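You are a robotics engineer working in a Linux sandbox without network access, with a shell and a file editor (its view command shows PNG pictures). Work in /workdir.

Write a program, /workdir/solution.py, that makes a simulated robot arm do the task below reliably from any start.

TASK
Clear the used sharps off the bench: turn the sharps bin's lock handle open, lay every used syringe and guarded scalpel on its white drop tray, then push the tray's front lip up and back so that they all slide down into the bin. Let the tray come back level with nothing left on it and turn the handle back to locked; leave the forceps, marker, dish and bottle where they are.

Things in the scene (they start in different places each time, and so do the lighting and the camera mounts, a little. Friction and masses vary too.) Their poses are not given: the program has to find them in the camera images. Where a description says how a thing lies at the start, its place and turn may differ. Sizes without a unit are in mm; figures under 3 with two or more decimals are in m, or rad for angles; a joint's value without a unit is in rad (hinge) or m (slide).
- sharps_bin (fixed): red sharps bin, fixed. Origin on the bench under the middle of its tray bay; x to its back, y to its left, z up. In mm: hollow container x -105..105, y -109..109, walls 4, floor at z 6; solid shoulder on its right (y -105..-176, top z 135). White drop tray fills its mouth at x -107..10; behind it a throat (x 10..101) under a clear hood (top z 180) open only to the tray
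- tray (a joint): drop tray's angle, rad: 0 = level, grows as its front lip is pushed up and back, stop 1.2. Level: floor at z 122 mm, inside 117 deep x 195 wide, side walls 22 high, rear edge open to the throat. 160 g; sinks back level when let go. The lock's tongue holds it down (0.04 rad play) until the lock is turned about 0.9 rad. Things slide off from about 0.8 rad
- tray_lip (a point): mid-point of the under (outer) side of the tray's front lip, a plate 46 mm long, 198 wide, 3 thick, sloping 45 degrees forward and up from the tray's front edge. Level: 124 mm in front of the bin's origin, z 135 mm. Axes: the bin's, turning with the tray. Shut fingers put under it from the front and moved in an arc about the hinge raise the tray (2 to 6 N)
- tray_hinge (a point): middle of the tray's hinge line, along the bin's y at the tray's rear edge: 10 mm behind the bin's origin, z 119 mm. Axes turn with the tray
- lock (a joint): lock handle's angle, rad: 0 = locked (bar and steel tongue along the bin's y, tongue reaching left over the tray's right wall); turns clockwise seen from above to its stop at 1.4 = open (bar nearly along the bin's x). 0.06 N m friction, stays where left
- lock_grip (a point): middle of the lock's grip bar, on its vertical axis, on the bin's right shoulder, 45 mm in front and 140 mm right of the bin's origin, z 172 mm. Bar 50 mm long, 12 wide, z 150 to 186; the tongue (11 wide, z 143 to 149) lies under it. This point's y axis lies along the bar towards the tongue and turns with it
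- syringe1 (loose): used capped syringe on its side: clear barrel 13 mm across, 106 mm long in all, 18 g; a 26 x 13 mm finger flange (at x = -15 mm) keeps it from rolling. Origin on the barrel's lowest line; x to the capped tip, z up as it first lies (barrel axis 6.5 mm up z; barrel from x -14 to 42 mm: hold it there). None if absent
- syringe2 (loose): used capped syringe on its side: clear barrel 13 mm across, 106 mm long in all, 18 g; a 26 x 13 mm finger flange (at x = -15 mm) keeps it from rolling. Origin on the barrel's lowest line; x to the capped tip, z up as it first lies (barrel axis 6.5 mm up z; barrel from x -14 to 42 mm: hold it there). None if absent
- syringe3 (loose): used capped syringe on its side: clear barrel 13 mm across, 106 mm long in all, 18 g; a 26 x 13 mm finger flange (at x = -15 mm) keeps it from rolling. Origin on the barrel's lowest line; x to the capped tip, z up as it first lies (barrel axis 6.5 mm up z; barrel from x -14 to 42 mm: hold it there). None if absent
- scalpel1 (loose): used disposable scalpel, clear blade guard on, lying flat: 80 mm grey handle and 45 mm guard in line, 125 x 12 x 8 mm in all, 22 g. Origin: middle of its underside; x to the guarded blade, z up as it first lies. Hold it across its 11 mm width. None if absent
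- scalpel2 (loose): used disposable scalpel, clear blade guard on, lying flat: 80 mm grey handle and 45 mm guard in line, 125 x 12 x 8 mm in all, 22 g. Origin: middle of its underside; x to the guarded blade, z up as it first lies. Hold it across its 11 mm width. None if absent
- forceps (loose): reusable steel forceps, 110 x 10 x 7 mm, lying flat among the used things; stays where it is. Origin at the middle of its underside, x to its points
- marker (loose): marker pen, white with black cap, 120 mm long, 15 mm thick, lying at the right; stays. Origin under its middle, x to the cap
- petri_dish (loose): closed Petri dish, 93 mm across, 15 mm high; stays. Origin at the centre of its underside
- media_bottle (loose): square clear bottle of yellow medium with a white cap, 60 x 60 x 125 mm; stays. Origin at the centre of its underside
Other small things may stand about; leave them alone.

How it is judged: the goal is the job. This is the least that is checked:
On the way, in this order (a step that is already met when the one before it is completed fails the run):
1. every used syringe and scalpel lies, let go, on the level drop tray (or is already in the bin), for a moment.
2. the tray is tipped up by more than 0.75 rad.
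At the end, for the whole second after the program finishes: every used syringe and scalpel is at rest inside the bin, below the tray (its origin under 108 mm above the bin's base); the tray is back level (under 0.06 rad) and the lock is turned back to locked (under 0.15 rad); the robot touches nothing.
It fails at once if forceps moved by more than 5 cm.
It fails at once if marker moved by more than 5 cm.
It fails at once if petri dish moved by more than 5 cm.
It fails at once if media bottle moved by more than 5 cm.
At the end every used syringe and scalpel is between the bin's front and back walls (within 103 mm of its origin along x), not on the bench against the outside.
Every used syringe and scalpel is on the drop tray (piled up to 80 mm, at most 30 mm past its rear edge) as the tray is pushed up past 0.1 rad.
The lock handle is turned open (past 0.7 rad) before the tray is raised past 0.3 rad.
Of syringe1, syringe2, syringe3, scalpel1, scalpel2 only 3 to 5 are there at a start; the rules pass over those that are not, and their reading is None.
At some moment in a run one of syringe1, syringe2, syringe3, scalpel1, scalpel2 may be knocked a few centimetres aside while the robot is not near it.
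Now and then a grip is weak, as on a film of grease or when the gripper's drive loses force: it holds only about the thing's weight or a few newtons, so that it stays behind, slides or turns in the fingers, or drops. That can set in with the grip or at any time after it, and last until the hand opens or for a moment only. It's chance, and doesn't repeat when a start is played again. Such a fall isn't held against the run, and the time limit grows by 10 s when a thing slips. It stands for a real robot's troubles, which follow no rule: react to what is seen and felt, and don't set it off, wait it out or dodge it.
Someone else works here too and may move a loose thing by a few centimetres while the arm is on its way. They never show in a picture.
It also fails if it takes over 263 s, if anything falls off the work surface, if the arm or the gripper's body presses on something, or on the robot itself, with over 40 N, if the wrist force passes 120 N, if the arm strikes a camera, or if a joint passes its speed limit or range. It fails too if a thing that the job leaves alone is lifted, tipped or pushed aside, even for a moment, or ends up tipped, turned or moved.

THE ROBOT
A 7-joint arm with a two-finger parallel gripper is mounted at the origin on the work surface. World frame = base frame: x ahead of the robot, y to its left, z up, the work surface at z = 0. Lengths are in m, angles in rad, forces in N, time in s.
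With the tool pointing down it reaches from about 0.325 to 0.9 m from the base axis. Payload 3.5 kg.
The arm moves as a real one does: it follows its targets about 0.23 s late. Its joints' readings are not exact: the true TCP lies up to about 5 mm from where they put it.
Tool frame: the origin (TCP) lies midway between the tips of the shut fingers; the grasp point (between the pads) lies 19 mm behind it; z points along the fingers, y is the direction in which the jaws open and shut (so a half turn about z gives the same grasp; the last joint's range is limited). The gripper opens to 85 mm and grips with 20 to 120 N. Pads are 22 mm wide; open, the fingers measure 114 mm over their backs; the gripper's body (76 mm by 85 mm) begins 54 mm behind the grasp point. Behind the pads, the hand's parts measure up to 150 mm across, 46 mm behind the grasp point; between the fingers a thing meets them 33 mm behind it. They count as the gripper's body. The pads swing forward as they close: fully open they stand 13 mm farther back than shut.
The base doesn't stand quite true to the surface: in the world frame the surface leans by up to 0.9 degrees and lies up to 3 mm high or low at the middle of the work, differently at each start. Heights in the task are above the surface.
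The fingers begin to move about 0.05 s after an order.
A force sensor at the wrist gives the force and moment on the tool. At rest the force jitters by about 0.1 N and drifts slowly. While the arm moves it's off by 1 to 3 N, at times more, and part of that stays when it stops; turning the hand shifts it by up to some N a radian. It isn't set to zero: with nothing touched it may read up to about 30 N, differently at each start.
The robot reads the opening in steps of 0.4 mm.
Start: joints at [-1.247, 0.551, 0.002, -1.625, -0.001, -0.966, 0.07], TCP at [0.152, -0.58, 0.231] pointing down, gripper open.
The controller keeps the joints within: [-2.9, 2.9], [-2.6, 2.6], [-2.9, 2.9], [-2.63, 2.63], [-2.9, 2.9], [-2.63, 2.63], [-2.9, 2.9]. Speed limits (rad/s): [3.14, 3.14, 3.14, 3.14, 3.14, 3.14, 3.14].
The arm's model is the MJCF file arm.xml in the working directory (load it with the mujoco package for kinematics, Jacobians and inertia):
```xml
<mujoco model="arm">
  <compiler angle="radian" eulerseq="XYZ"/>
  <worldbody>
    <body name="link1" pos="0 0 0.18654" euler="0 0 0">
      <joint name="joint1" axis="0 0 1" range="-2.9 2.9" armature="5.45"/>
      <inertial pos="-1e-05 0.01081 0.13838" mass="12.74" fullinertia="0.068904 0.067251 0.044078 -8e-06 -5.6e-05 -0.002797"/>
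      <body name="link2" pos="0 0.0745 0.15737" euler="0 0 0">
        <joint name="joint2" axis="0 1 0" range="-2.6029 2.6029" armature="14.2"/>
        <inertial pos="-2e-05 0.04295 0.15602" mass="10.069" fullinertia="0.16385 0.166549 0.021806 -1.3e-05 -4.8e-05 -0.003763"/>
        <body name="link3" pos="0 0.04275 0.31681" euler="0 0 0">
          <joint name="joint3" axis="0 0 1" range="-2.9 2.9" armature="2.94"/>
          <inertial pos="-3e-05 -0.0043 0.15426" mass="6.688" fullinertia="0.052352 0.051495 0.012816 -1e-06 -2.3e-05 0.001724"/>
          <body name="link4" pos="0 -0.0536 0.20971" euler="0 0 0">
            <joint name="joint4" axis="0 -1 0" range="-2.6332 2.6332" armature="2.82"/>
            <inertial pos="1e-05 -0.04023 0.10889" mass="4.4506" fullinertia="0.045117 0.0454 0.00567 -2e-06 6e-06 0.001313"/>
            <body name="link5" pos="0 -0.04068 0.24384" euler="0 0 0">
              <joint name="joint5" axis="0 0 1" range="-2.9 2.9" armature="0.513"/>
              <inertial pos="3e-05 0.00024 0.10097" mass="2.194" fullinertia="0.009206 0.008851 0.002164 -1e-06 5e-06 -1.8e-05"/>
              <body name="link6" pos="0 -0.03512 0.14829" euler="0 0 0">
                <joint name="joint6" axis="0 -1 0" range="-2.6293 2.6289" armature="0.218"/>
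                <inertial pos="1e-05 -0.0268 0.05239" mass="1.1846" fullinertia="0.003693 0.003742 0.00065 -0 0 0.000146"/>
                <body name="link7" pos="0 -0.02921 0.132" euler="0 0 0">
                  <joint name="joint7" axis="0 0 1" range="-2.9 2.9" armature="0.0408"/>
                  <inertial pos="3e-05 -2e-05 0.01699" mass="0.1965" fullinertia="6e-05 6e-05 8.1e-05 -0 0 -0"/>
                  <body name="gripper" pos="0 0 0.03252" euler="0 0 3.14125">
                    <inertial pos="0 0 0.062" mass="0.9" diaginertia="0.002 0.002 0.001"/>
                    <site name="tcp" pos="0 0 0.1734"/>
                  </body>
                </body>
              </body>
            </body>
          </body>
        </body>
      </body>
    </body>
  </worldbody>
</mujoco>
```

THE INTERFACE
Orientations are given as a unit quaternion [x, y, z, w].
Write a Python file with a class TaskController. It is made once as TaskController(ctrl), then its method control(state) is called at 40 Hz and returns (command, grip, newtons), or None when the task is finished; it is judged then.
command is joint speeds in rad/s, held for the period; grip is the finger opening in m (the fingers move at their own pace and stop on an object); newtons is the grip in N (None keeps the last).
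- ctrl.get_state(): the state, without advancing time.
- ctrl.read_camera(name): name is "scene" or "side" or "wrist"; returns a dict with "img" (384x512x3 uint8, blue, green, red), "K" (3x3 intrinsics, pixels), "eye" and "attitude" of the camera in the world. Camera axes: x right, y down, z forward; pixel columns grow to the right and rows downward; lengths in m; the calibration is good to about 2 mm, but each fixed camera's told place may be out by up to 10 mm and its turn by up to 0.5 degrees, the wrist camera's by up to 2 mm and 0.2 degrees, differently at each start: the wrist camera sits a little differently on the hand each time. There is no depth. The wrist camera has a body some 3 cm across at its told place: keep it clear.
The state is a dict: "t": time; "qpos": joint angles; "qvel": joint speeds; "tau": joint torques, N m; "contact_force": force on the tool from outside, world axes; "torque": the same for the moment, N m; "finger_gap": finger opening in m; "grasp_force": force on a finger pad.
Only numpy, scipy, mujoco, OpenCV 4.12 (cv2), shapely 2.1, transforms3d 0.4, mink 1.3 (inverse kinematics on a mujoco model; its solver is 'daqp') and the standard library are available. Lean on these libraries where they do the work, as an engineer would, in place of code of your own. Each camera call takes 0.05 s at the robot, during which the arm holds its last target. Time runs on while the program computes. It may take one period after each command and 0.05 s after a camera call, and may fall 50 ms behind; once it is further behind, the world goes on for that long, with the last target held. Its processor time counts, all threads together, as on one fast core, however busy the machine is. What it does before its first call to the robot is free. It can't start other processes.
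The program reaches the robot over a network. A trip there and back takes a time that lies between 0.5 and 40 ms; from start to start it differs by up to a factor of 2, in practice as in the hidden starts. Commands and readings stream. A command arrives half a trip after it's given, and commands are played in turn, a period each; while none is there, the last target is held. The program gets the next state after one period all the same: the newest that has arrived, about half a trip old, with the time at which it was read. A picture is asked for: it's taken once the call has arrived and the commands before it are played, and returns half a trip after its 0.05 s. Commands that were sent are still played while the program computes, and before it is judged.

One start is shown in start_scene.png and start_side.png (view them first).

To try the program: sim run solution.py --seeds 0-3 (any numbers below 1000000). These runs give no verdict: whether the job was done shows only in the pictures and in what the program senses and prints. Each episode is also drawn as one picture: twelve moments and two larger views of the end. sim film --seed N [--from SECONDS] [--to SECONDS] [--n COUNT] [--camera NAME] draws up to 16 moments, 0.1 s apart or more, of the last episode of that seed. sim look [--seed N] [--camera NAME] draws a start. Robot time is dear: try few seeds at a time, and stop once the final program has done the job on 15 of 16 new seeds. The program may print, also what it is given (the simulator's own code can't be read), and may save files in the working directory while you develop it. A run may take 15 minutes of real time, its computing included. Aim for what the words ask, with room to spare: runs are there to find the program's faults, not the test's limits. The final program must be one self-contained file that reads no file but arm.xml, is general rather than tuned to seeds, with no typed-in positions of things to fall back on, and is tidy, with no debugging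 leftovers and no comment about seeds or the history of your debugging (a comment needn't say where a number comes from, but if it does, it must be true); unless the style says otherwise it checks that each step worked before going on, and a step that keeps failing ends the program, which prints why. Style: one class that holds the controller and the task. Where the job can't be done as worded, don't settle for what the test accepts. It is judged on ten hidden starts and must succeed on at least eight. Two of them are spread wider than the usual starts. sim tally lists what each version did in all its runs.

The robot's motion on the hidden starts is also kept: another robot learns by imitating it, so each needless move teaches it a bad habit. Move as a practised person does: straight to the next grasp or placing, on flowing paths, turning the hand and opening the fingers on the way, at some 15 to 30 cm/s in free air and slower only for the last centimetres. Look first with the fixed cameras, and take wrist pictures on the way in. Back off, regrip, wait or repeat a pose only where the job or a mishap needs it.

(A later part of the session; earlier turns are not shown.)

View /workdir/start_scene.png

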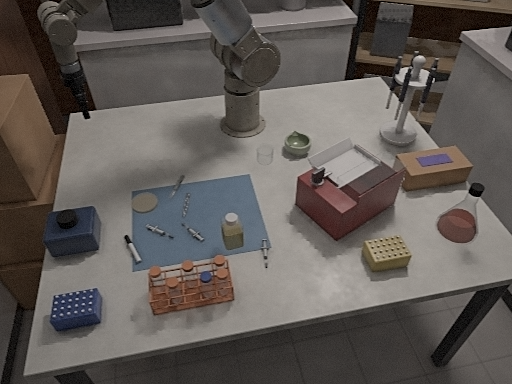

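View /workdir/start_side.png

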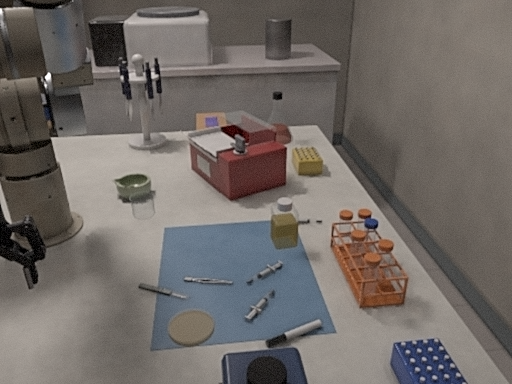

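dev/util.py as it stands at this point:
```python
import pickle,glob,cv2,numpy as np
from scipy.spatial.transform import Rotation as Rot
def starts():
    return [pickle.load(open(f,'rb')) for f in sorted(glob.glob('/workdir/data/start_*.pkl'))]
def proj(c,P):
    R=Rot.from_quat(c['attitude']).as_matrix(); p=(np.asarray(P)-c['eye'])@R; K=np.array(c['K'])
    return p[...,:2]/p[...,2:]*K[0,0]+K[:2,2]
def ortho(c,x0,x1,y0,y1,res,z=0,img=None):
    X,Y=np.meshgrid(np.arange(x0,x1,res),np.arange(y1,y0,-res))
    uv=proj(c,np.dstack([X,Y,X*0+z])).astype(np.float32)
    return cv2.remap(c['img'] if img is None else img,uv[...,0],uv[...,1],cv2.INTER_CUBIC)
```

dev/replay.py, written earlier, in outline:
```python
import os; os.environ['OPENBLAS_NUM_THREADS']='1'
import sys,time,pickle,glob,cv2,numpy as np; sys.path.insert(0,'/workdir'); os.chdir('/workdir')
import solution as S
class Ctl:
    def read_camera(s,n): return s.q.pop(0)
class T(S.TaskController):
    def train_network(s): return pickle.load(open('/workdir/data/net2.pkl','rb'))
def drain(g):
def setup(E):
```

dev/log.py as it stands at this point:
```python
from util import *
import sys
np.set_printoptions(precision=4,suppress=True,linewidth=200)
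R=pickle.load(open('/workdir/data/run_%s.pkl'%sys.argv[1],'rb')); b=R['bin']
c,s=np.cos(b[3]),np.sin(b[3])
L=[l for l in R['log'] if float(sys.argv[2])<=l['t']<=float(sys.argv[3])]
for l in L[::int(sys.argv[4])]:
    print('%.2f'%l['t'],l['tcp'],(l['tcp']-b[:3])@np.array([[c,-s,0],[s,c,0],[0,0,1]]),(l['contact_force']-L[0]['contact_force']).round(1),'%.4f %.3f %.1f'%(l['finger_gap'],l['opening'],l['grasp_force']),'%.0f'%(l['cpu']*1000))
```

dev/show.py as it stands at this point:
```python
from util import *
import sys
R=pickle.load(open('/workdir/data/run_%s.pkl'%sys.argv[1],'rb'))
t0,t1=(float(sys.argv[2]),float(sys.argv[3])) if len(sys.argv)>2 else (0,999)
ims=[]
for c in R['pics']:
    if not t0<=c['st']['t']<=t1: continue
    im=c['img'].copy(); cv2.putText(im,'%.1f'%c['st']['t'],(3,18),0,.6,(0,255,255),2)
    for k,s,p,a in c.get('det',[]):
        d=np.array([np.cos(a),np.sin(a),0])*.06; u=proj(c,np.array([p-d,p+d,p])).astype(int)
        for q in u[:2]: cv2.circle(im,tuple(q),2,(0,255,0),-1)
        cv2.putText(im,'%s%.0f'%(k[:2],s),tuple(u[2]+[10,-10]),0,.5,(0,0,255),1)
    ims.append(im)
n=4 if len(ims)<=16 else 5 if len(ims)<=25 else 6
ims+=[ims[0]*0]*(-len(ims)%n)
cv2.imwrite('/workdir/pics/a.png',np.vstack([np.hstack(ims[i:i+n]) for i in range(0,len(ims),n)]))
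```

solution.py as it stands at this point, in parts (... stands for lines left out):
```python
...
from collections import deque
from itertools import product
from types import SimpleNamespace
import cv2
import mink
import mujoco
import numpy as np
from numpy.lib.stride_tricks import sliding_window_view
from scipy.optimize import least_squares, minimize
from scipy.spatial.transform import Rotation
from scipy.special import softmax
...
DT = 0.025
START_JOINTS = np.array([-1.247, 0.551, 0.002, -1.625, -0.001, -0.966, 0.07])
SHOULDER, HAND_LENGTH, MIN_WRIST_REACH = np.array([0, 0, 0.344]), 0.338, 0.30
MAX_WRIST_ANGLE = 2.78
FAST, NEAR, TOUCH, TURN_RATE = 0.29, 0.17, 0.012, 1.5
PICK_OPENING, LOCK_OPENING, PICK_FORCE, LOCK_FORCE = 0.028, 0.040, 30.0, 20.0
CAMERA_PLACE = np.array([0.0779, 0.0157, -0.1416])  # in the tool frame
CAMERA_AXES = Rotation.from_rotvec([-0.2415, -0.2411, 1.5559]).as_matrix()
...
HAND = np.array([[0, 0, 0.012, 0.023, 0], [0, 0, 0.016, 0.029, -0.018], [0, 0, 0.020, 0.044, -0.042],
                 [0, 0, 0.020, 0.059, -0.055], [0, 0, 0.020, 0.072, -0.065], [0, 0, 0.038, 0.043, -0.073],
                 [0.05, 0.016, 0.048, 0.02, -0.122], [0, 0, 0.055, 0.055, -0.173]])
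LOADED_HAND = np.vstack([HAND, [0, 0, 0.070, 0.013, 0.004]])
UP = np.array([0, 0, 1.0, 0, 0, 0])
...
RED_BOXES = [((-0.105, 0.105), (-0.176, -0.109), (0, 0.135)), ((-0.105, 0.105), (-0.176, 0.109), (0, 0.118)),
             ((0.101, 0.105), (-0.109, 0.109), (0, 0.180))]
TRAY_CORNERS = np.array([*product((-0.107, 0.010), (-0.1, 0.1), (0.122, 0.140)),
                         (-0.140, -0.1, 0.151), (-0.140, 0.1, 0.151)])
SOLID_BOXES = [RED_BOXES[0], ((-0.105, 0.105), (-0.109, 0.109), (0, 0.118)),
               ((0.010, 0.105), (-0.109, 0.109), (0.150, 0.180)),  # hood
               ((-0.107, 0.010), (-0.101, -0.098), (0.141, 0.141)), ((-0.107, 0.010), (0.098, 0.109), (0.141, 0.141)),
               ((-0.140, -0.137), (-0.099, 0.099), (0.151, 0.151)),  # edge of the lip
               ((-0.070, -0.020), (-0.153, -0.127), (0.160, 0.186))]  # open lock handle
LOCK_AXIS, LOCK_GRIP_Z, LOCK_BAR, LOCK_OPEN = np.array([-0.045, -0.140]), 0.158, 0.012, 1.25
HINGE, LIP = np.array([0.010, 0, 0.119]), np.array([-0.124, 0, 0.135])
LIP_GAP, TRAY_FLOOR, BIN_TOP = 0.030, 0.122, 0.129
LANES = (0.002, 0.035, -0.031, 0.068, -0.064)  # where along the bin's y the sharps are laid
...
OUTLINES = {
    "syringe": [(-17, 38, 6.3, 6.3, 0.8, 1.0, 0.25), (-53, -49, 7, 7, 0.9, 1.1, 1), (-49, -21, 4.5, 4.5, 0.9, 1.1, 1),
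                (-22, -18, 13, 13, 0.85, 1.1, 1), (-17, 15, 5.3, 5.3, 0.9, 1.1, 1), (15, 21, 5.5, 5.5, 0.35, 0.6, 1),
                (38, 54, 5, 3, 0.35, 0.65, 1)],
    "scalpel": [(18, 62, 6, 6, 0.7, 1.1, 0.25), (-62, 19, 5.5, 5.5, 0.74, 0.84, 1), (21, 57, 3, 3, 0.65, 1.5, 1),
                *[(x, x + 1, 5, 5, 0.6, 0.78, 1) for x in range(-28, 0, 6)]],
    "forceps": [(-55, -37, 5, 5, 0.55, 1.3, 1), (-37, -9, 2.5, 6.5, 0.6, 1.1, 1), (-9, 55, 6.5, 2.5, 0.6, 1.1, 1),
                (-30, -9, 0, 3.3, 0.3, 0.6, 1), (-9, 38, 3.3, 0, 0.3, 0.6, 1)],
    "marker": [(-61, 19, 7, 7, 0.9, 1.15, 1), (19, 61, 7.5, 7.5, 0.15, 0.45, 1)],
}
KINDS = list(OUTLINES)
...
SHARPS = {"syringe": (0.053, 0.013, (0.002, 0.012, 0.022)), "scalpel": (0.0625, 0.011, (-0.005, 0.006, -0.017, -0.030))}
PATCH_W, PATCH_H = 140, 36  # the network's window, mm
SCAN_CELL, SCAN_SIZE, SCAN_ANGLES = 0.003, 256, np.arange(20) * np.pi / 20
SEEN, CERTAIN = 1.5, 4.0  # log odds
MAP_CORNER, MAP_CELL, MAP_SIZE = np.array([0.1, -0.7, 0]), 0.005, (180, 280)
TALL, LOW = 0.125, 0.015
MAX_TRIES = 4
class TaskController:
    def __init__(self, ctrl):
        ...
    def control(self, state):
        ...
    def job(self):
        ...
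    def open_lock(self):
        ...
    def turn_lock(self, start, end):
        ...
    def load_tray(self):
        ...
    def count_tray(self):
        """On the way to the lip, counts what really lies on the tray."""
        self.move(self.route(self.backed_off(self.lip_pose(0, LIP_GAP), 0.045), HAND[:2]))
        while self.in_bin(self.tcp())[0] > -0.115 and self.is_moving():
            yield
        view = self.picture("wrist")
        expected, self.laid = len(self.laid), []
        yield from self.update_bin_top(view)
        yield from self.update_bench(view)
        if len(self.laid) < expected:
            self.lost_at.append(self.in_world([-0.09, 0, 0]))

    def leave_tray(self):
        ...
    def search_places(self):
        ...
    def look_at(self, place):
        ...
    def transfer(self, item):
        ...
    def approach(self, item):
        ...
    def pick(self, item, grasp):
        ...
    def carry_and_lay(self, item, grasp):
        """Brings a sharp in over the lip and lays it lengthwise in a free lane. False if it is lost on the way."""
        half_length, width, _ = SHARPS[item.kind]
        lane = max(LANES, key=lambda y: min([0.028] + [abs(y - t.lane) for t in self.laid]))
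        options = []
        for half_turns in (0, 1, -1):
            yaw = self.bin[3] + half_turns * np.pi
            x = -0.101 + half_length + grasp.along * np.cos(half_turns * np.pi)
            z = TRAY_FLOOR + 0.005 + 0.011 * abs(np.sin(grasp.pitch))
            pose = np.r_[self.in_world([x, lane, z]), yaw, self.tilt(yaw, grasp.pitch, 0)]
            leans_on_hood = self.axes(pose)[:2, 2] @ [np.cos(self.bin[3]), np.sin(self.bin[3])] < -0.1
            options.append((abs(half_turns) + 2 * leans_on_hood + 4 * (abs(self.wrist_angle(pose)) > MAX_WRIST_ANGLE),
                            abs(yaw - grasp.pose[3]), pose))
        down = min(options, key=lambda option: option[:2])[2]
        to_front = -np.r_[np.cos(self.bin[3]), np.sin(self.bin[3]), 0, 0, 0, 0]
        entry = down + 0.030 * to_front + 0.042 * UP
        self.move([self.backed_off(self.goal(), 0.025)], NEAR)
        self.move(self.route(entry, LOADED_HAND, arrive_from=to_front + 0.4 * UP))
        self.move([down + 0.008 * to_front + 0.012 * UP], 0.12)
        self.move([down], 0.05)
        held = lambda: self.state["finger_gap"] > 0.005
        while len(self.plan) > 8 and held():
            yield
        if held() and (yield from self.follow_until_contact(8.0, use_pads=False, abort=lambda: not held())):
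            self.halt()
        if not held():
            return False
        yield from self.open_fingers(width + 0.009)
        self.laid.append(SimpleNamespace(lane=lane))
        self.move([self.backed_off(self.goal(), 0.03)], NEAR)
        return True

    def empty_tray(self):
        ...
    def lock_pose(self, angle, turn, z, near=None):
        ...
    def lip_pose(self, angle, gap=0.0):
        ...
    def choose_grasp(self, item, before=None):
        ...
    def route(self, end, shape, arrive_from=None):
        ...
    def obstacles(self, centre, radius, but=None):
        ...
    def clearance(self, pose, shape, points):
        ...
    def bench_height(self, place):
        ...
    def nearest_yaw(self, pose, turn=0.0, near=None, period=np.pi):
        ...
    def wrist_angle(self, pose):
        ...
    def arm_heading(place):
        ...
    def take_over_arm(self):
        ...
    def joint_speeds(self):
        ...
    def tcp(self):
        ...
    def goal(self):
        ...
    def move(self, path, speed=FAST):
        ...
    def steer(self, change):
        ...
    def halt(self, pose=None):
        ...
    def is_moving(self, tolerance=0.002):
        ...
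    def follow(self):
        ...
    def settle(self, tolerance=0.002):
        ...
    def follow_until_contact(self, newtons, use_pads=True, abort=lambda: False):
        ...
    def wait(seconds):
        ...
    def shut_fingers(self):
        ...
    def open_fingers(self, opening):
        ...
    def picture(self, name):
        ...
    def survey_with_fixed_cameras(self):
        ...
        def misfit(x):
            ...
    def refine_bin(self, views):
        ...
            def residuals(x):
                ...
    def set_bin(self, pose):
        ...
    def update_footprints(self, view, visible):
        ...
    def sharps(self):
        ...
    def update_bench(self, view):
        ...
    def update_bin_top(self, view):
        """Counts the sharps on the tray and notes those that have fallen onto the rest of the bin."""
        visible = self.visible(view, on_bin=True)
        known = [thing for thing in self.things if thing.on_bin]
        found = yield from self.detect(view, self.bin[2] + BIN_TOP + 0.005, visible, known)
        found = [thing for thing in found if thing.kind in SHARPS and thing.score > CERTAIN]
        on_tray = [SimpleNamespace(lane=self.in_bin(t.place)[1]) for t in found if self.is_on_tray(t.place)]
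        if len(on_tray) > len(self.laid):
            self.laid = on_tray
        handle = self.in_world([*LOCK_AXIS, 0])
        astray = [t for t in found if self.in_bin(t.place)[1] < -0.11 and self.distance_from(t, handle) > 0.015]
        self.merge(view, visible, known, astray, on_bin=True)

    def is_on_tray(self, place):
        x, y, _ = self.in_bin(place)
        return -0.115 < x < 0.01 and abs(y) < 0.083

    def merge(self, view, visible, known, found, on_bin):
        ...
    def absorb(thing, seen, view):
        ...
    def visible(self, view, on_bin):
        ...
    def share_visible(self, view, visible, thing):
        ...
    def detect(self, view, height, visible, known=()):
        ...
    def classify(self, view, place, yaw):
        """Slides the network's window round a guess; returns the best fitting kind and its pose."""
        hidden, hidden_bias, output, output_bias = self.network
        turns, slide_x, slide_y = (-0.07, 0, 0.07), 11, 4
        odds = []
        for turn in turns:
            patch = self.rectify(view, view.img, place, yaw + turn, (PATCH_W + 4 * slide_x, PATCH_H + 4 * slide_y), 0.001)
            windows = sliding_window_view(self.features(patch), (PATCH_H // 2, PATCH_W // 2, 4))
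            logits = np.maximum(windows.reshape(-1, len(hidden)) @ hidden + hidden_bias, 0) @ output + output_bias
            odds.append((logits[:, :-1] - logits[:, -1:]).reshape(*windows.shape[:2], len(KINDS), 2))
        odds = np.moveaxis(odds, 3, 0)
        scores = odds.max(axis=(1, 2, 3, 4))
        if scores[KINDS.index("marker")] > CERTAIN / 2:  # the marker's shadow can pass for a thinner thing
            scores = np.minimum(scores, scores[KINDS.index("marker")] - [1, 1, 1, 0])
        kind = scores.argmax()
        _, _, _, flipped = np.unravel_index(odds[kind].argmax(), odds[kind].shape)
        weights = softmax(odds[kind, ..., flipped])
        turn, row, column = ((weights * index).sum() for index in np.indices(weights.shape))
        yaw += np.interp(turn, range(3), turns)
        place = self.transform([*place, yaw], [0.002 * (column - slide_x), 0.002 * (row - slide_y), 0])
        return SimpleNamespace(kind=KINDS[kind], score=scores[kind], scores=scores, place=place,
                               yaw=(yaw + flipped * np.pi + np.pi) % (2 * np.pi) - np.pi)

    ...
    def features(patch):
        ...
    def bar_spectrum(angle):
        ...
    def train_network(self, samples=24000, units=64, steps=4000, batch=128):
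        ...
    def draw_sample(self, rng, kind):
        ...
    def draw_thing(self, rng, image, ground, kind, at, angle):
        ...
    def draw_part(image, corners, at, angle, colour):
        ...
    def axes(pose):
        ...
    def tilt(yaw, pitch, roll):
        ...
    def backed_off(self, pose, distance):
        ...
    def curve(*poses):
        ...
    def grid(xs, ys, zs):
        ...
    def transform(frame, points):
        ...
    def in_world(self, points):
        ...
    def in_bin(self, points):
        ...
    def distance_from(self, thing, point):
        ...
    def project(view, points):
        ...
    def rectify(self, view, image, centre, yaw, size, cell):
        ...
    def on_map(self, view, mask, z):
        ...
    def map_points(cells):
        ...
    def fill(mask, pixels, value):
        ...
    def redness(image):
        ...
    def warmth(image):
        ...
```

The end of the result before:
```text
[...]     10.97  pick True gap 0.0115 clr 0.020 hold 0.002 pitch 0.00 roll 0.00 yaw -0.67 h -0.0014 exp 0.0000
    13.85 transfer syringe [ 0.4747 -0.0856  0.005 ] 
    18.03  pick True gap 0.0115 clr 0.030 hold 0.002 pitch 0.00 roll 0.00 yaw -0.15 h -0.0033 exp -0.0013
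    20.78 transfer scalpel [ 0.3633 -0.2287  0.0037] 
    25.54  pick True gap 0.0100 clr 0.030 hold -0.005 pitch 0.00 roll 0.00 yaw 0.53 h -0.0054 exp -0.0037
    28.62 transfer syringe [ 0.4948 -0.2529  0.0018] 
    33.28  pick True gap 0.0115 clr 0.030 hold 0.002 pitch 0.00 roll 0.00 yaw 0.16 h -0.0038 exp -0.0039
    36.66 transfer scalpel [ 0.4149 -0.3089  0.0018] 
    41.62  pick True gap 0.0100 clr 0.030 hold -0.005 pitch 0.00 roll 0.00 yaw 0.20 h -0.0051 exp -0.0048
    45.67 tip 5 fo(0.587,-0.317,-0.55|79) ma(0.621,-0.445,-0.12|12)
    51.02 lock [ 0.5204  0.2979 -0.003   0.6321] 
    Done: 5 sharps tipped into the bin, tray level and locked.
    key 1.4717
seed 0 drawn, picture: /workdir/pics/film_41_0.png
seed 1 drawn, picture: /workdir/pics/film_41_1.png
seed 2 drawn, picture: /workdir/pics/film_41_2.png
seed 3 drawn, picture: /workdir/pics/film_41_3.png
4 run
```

```bash
cd /workdir; cat > dev/trays.py <<'E'
from util import *
import sys
ims=[]
for key in sys.argv[1:]:
  R=pickle.load(open('/workdir/data/run_%s.pkl'%key,'rb')); b=R['bin']; c_,s_=np.cos(b[3]),np.sin(b[3]); row=[]
  for c in R['pics'][2:]:
    q=(c['eye']-b[:3])@np.array([[c_,-s_,0],[s_,c_,0],[0,0,1]])
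    if not(abs(q[1])<.125 and -.13<q[0]<.07) or c['st']['t']<20: continue
    im=c['img'].copy(); cv2.putText(im,'%s %.1f'%(key,c['st']['t']),(3,18),0,.6,(0,255,255),2)
    for k,s,p,a in c.get('det',[]):
        d=np.array([np.cos(a),np.sin(a),0])*.06; u=proj(c,np.array([p-d,p+d,p])).astype(int)
        for q in u[:2]: cv2.circle(im,tuple(q),2,(0,255,0),-1)
        cv2.putText(im,'%s%.0f'%(k[:2],s),tuple(u[2]+[-10,0]),0,.5,(255,0,0),1)
    row.append(im)
  ims+=(row if len(row)<=N else row[:N-1]+row[-1:]) if (N:=(4 if len(sys.argv)<6 else 2)) else []
ims+=[ims[0]*0]*(-len(ims)%4)
cv2.imwrite('/workdir/pics/a.png',np.vstack([np.hstack(ims[i:i+4]) for i in range(0,len(ims),4)]))
E
cd dev; python trays.py 1.4692 1.4862 1.4842 1.4717
```

View /workdir/pics/a.png

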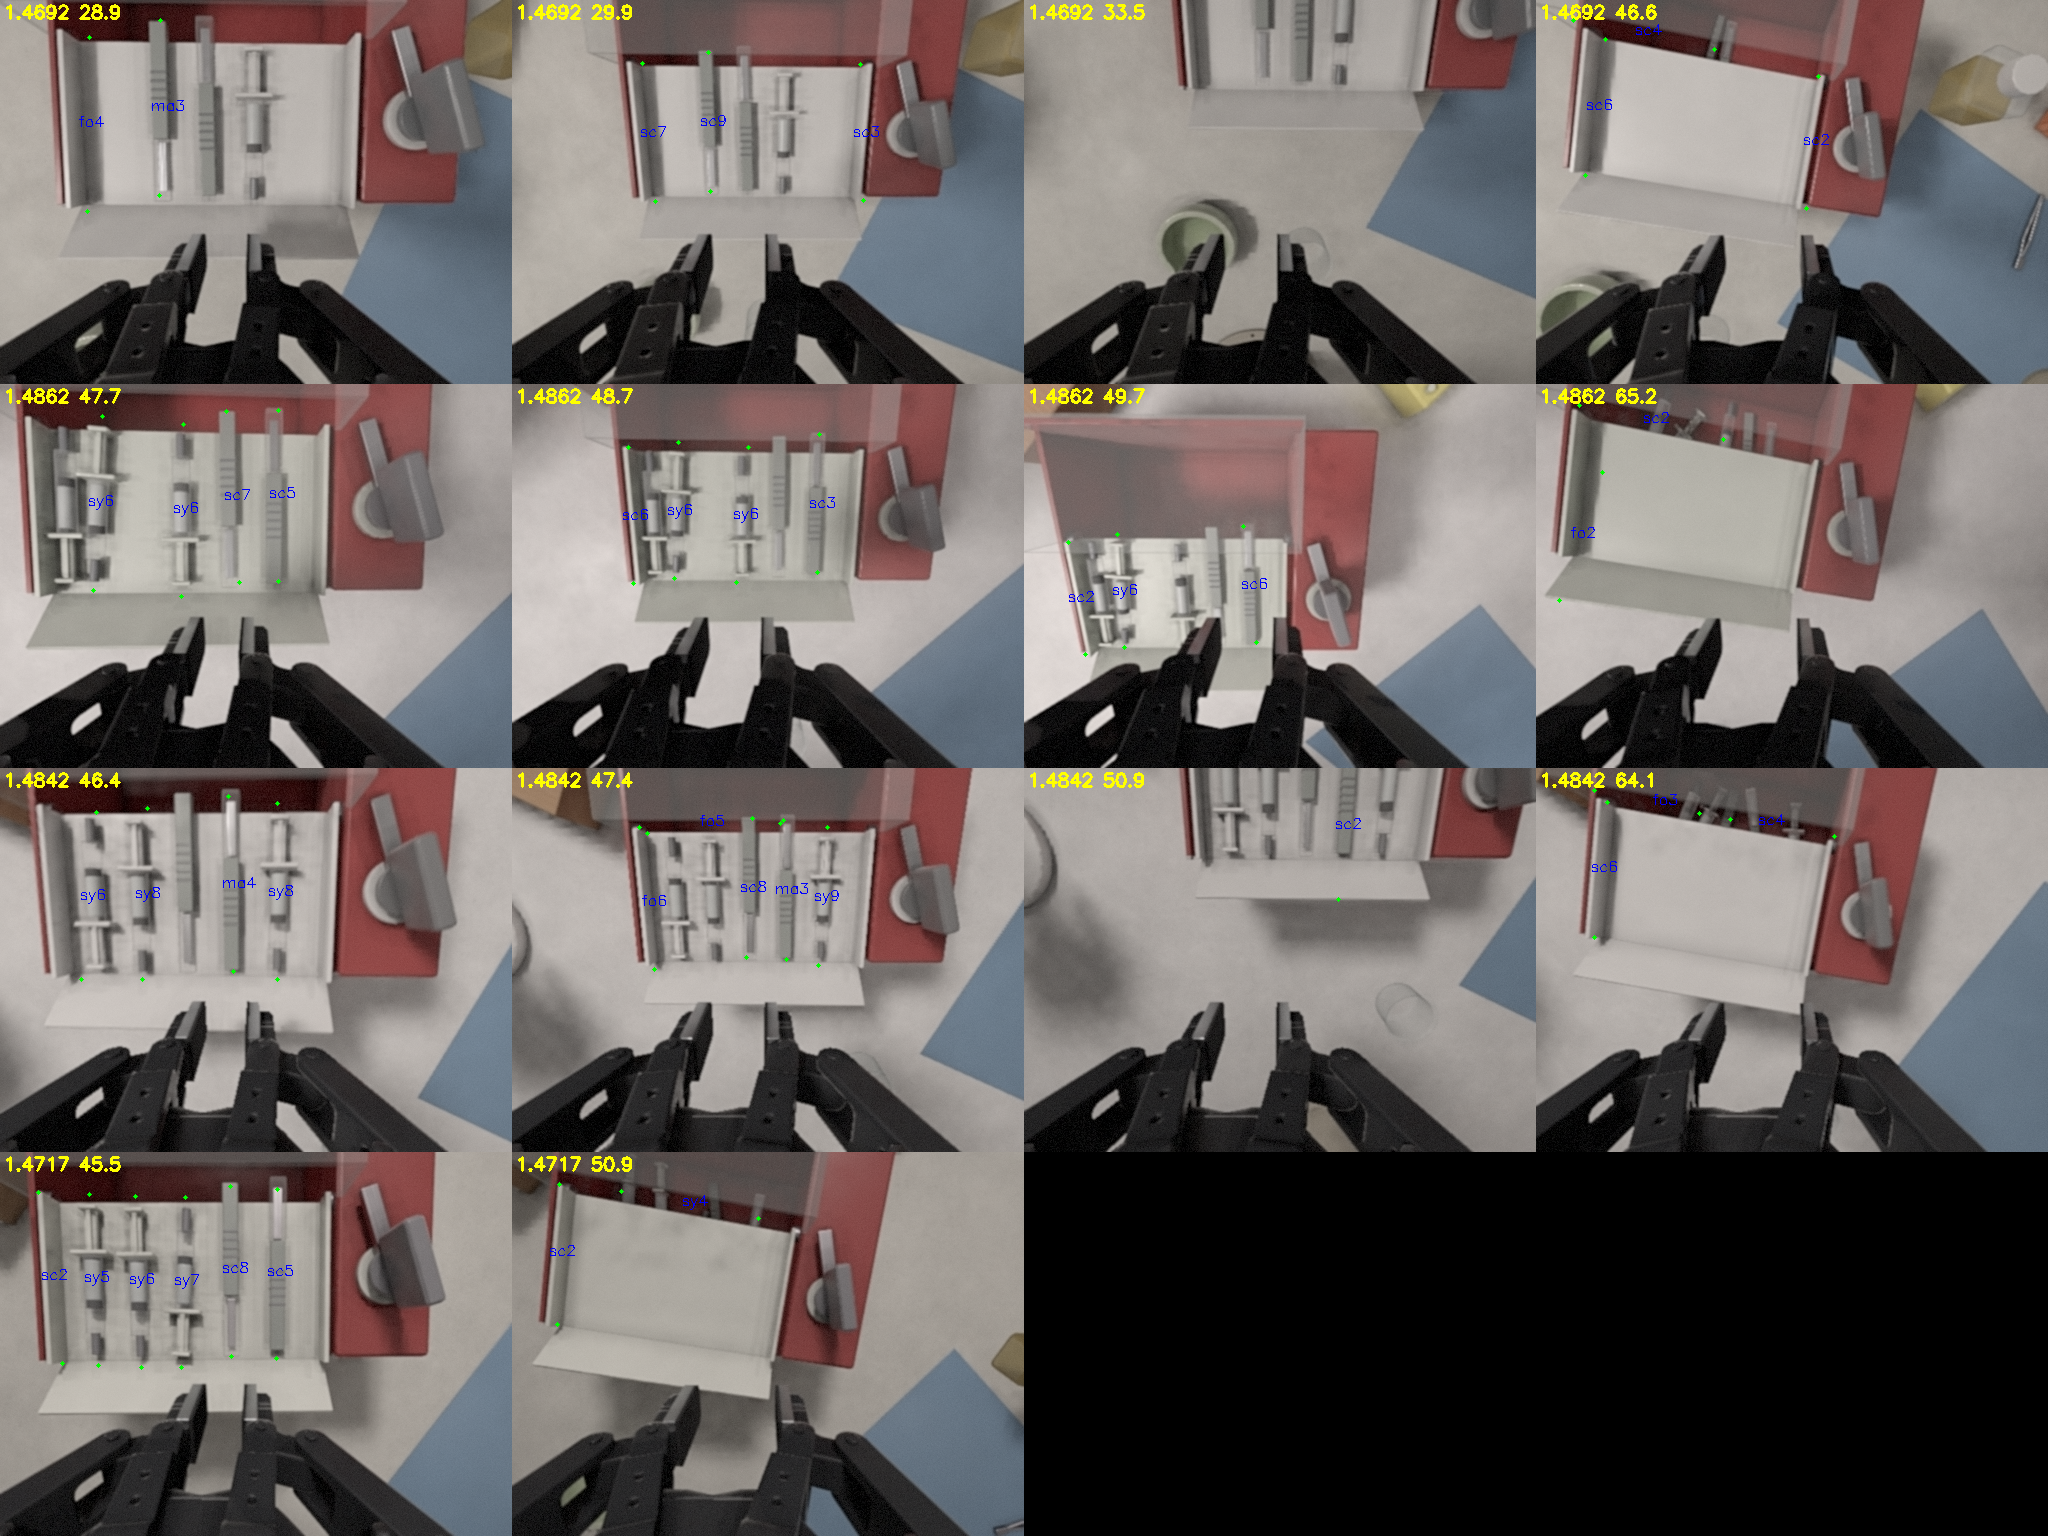

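```bash
cd /workdir; cat > dev/ed.py <<'E'
s=open('/workdir/solution.py').read()
def rep(a,b):
    global s
    assert s.count(a)==1,(s.count(a),a)
    s=s.replace(a,b)
def save(): open('/workdir/solution.py','w').write(s)
E
cd dev; python - <<'E'
from ed import *
rep('''        if scores[KINDS.index("marker")] > CERTAIN / 2:  # the marker's shadow can pass for a thinner thing
            scores = np.minimum(scores, scores[KINDS.index("marker")] - [1, 1, 1, 0])
        kind = scores.argmax()
        _, _, _, flipped = np.unravel_index(odds[kind].argmax(), odds[kind].shape)
        weights = softmax(odds[kind, ..., flipped])
        turn, row, column = ((weights * index).sum() for index in np.indices(weights.shape))
        yaw += np.interp(turn, range(3), turns)
        place = self.transform([*place, yaw], [0.002 * (column - slide_x), 0.002 * (row - slide_y), 0])
        return SimpleNamespace(kind=KINDS[kind], score=scores[kind], scores=scores, place=place,
                               yaw=(yaw + flipped * np.pi + np.pi) % (2 * np.pi) - np.pi)
''','''
        def as_kind(kind):
            flipped = odds[kind].argmax() % 2
            weights = softmax(odds[kind, ..., flipped])
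            turn, row, column = ((weights * index).sum() for index in np.indices(weights.shape))
            angle = yaw + np.interp(turn, range(3), turns)
            middle = self.transform([*place, angle], [0.002 * (column - slide_x), 0.002 * (row - slide_y), 0])
            return SimpleNamespace(key=object(), kind=KINDS[kind], score=scores[kind], scores=scores, place=middle,
                                   yaw=(angle + flipped * np.pi + np.pi) % (2 * np.pi) - np.pi)

        marker = KINDS.index("marker")
        if scores[marker] > 0:  # its shadow can pass for a thinner thing, so the black cap decides
            seen = as_kind(marker)
            strip = self.rectify(view, view.img, seen.place, seen.yaw, (110, 9), 0.001)
            if np.median(strip[:, 80:]) < 0.6 * np.median(strip[:, :70]):
                scores[marker] = scores.max() + 1
        return as_kind(scores.argmax())
''')
rep('''        found = yield from self.detect(view, self.bin[2] + BIN_TOP + 0.005, visible, known)
''','''        lanes = [SimpleNamespace(place=self.in_world([-0.048, y, BIN_TOP]), yaw=self.bin[3])
                 for y in np.arange(-0.075, 0.08, 0.015)]
        found = yield from self.detect(view, self.bin[2] + BIN_TOP + 0.003, visible, known + lanes)
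''')
rep('''        found = [thing for thing in found if thing.kind in SHARPS and thing.score > CERTAIN]
        on_tray''','''        found = [thing for thing in found if thing.kind in SHARPS]
        on_tray''')
rep('''        astray = [t for t in found if self.in_bin(t.place)[1] < -0.11 and self.distance_from(t, handle) > 0.015]
        self.merge(view, visible, known, astray, on_bin=True)
''','''        astray = [t for t in found if t.score > CERTAIN and self.in_bin(t.place)[1] < -0.11
                  and self.distance_from(t, handle) > 0.015]
        self.merge(view, visible, known, astray, on_bin=True)
        return len(on_tray)
''')
rep("return -0.115 < x < 0.01 and abs(y) < 0.083","return -0.115 < x < 0.003 and abs(y) < 0.083")
rep('''        """On the way to the lip, counts what really lies on the tray."""''','''        """On the way to the lip, counts the sharps on the tray; if some don't show, looks below the lip."""''')
rep('''        expected, self.laid = len(self.laid), []
        yield from self.update_bin_top(view)
        yield from self.update_bench(view)
        if len(self.laid) < expected:
            self.lost_at.append(self.in_world([-0.09, 0, 0]))
''','''        count = yield from self.update_bin_top(view)
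        if count < len(self.laid):
            yield from self.look_at(self.in_world([-0.2, -0.03, 0]))
''')
rep("x = -0.101 + half_length","x = -0.105 + half_length")
save()
E
cat > rt.py <<'E'
from replay import *
for f in sorted(glob.glob('data/run_*')):
    R=pickle.load(open(f,'rb')); E=R['pics']; c=setup(E); view(c,E[2]); c.set_bin(R['bin'])
    for p in E[3:]:
        q=c.in_bin(p['eye'])
        if not(abs(q[1])<.125 and -.13<q[0]<.07) or p['st']['t']<20: continue
        v=view(c,p); c.laid=[]; c.things=[]
        vis=c.visible(v,True)
        lanes=[S.SimpleNamespace(place=c.in_world([-0.048, y, S.BIN_TOP]), yaw=c.bin[3]) for y in np.arange(-0.075, 0.08, 0.015)]
        r,ts=drain(c.detect(v,c.bin[2]+.132,vis,lanes))
        print(f[-10:-4],'%.1f'%p['st']['t'],q.round(2),' '.join('%s%.0f(%.0f,%.0f)'%(t.kind[:2],t.score,*c.in_bin(t.place)[:2]*1000) for t in r),ts.max(),len(ts))
E
python rt.py
```

```text
1.4692 28.9 [-0.08 -0.03  0.34] sc12(-36,0) sc12(-39,33) sy8(-47,-32) fo5(-48,83) sc2(-49,-104) 17.0 9
1.4692 29.9 [-0.03 -0.02  0.4 ] sc10(-40,34) sc10(-36,1) sy9(-47,-32) sc7(-49,91) sc4(-49,-103) 16.0 9
1.4692 33.5 [-0.11  0.02  0.4 ]  17.0 8
1.4692 34.8 [0.04 0.11 0.4 ] sc10(-36,2) sy8(-47,-33) sc7(-39,34) fo3(-46,88) 20.0 8
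1.4692 38.1 [-0.11 -0.12  0.41]  17.0 7
1.4692 39.3 [ 0.02 -0.02  0.4 ] sc11(-37,1) sc11(-40,34) sy10(-47,-32) fo5(-48,83) 17.0 9
1.4692 46.6 [-0.06 -0.07  0.4 ] fo4(-49,83) sc4(18,54) sc2(-47,-102) 30.0 7
1.4717 45.5 [-0.08 -0.04  0.35] sc11(-37,-67) sc9(-39,-32) sy7(-51,3) sy6(-50,35) sy5(-49,67) sc3(-47,97) 16.0 8
1.4717 50.9 [-0.07 -0.07  0.4 ] sc4(17,-43) sc3(-47,99) 27.0 7
1.4842 46.4 [-0.07 -0.06  0.34] sc15(-41,-32) sc11(-40,1) sy10(-50,34) sy8(-50,67) sy7(-49,-67) 16.0 8
1.4842 47.4 [-0.04 -0.02  0.4 ] sc12(-40,-32) sy11(-49,34) sc11(-40,0) sy10(-49,67) sy8(-48,-67) fo5(-52,90) fo3(14,33) 16.0 8
1.4842 50.9 [-0.11  0.03  0.4 ] sc2(-82,-31) 16.0 9
1.4842 52.2 [0.04 0.11 0.4 ] sy9(-48,34) sy9(-49,67) sy9(-46,-67) sc9(-44,-7) sc5(-41,7) sc3(-46,93) fo2(-50,-117) 15.0 9
1.4842 56.6 [ 0.02 -0.03  0.4 ] sc12(-45,-7) sy11(-49,35) sy9(-49,67) sy8(-47,-67) sc7(-41,7) fo5(-52,91) 23.0 8
1.4842 64.1 [-0.06 -0.08  0.4 ] sc6(-47,92) sc4(16,-46) fo3(17,46) 16.0 9
1.4862 47.7 [-0.07 -0.04  0.35] sc10(-38,-63) sc10(-39,-31) sy8(-43,63) sy7(-48,2) sc3(-49,105) 37.0 7
1.4862 48.7 [-0.03 -0.01  0.4 ] sy9(-48,3) sc8(-37,-63) sc8(-39,-30) sy7(-45,83) sy7(-44,63) sc6(-48,104) 20.0 8
1.4862 49.7 [ 0.06 -0.09  0.4 ] sy6(-45,64) sc5(-37,-66) sc2(-52,109) 16.0 9
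1.4862 50.9 [-0.11 -0.12  0.41]  17.0 9
1.4862 52.2 [-0.1   0.06  0.41] sy2(-85,4) 17.0 8
1.4862 56.7 [-0.12 -0.12  0.41]  17.0 8
1.4862 57.9 [ 0.02 -0.02  0.4 ] sc9(-38,-63) sy8(-47,3) sc8(-39,-30) sy7(-44,64) sy6(-45,82) sc3(-52,104) fo2(-48,-109) 24.0 8
1.4862 65.2 [-0.06 -0.07  0.4 ] sc4(-52,96) sc3(15,43) 23.0 7
```

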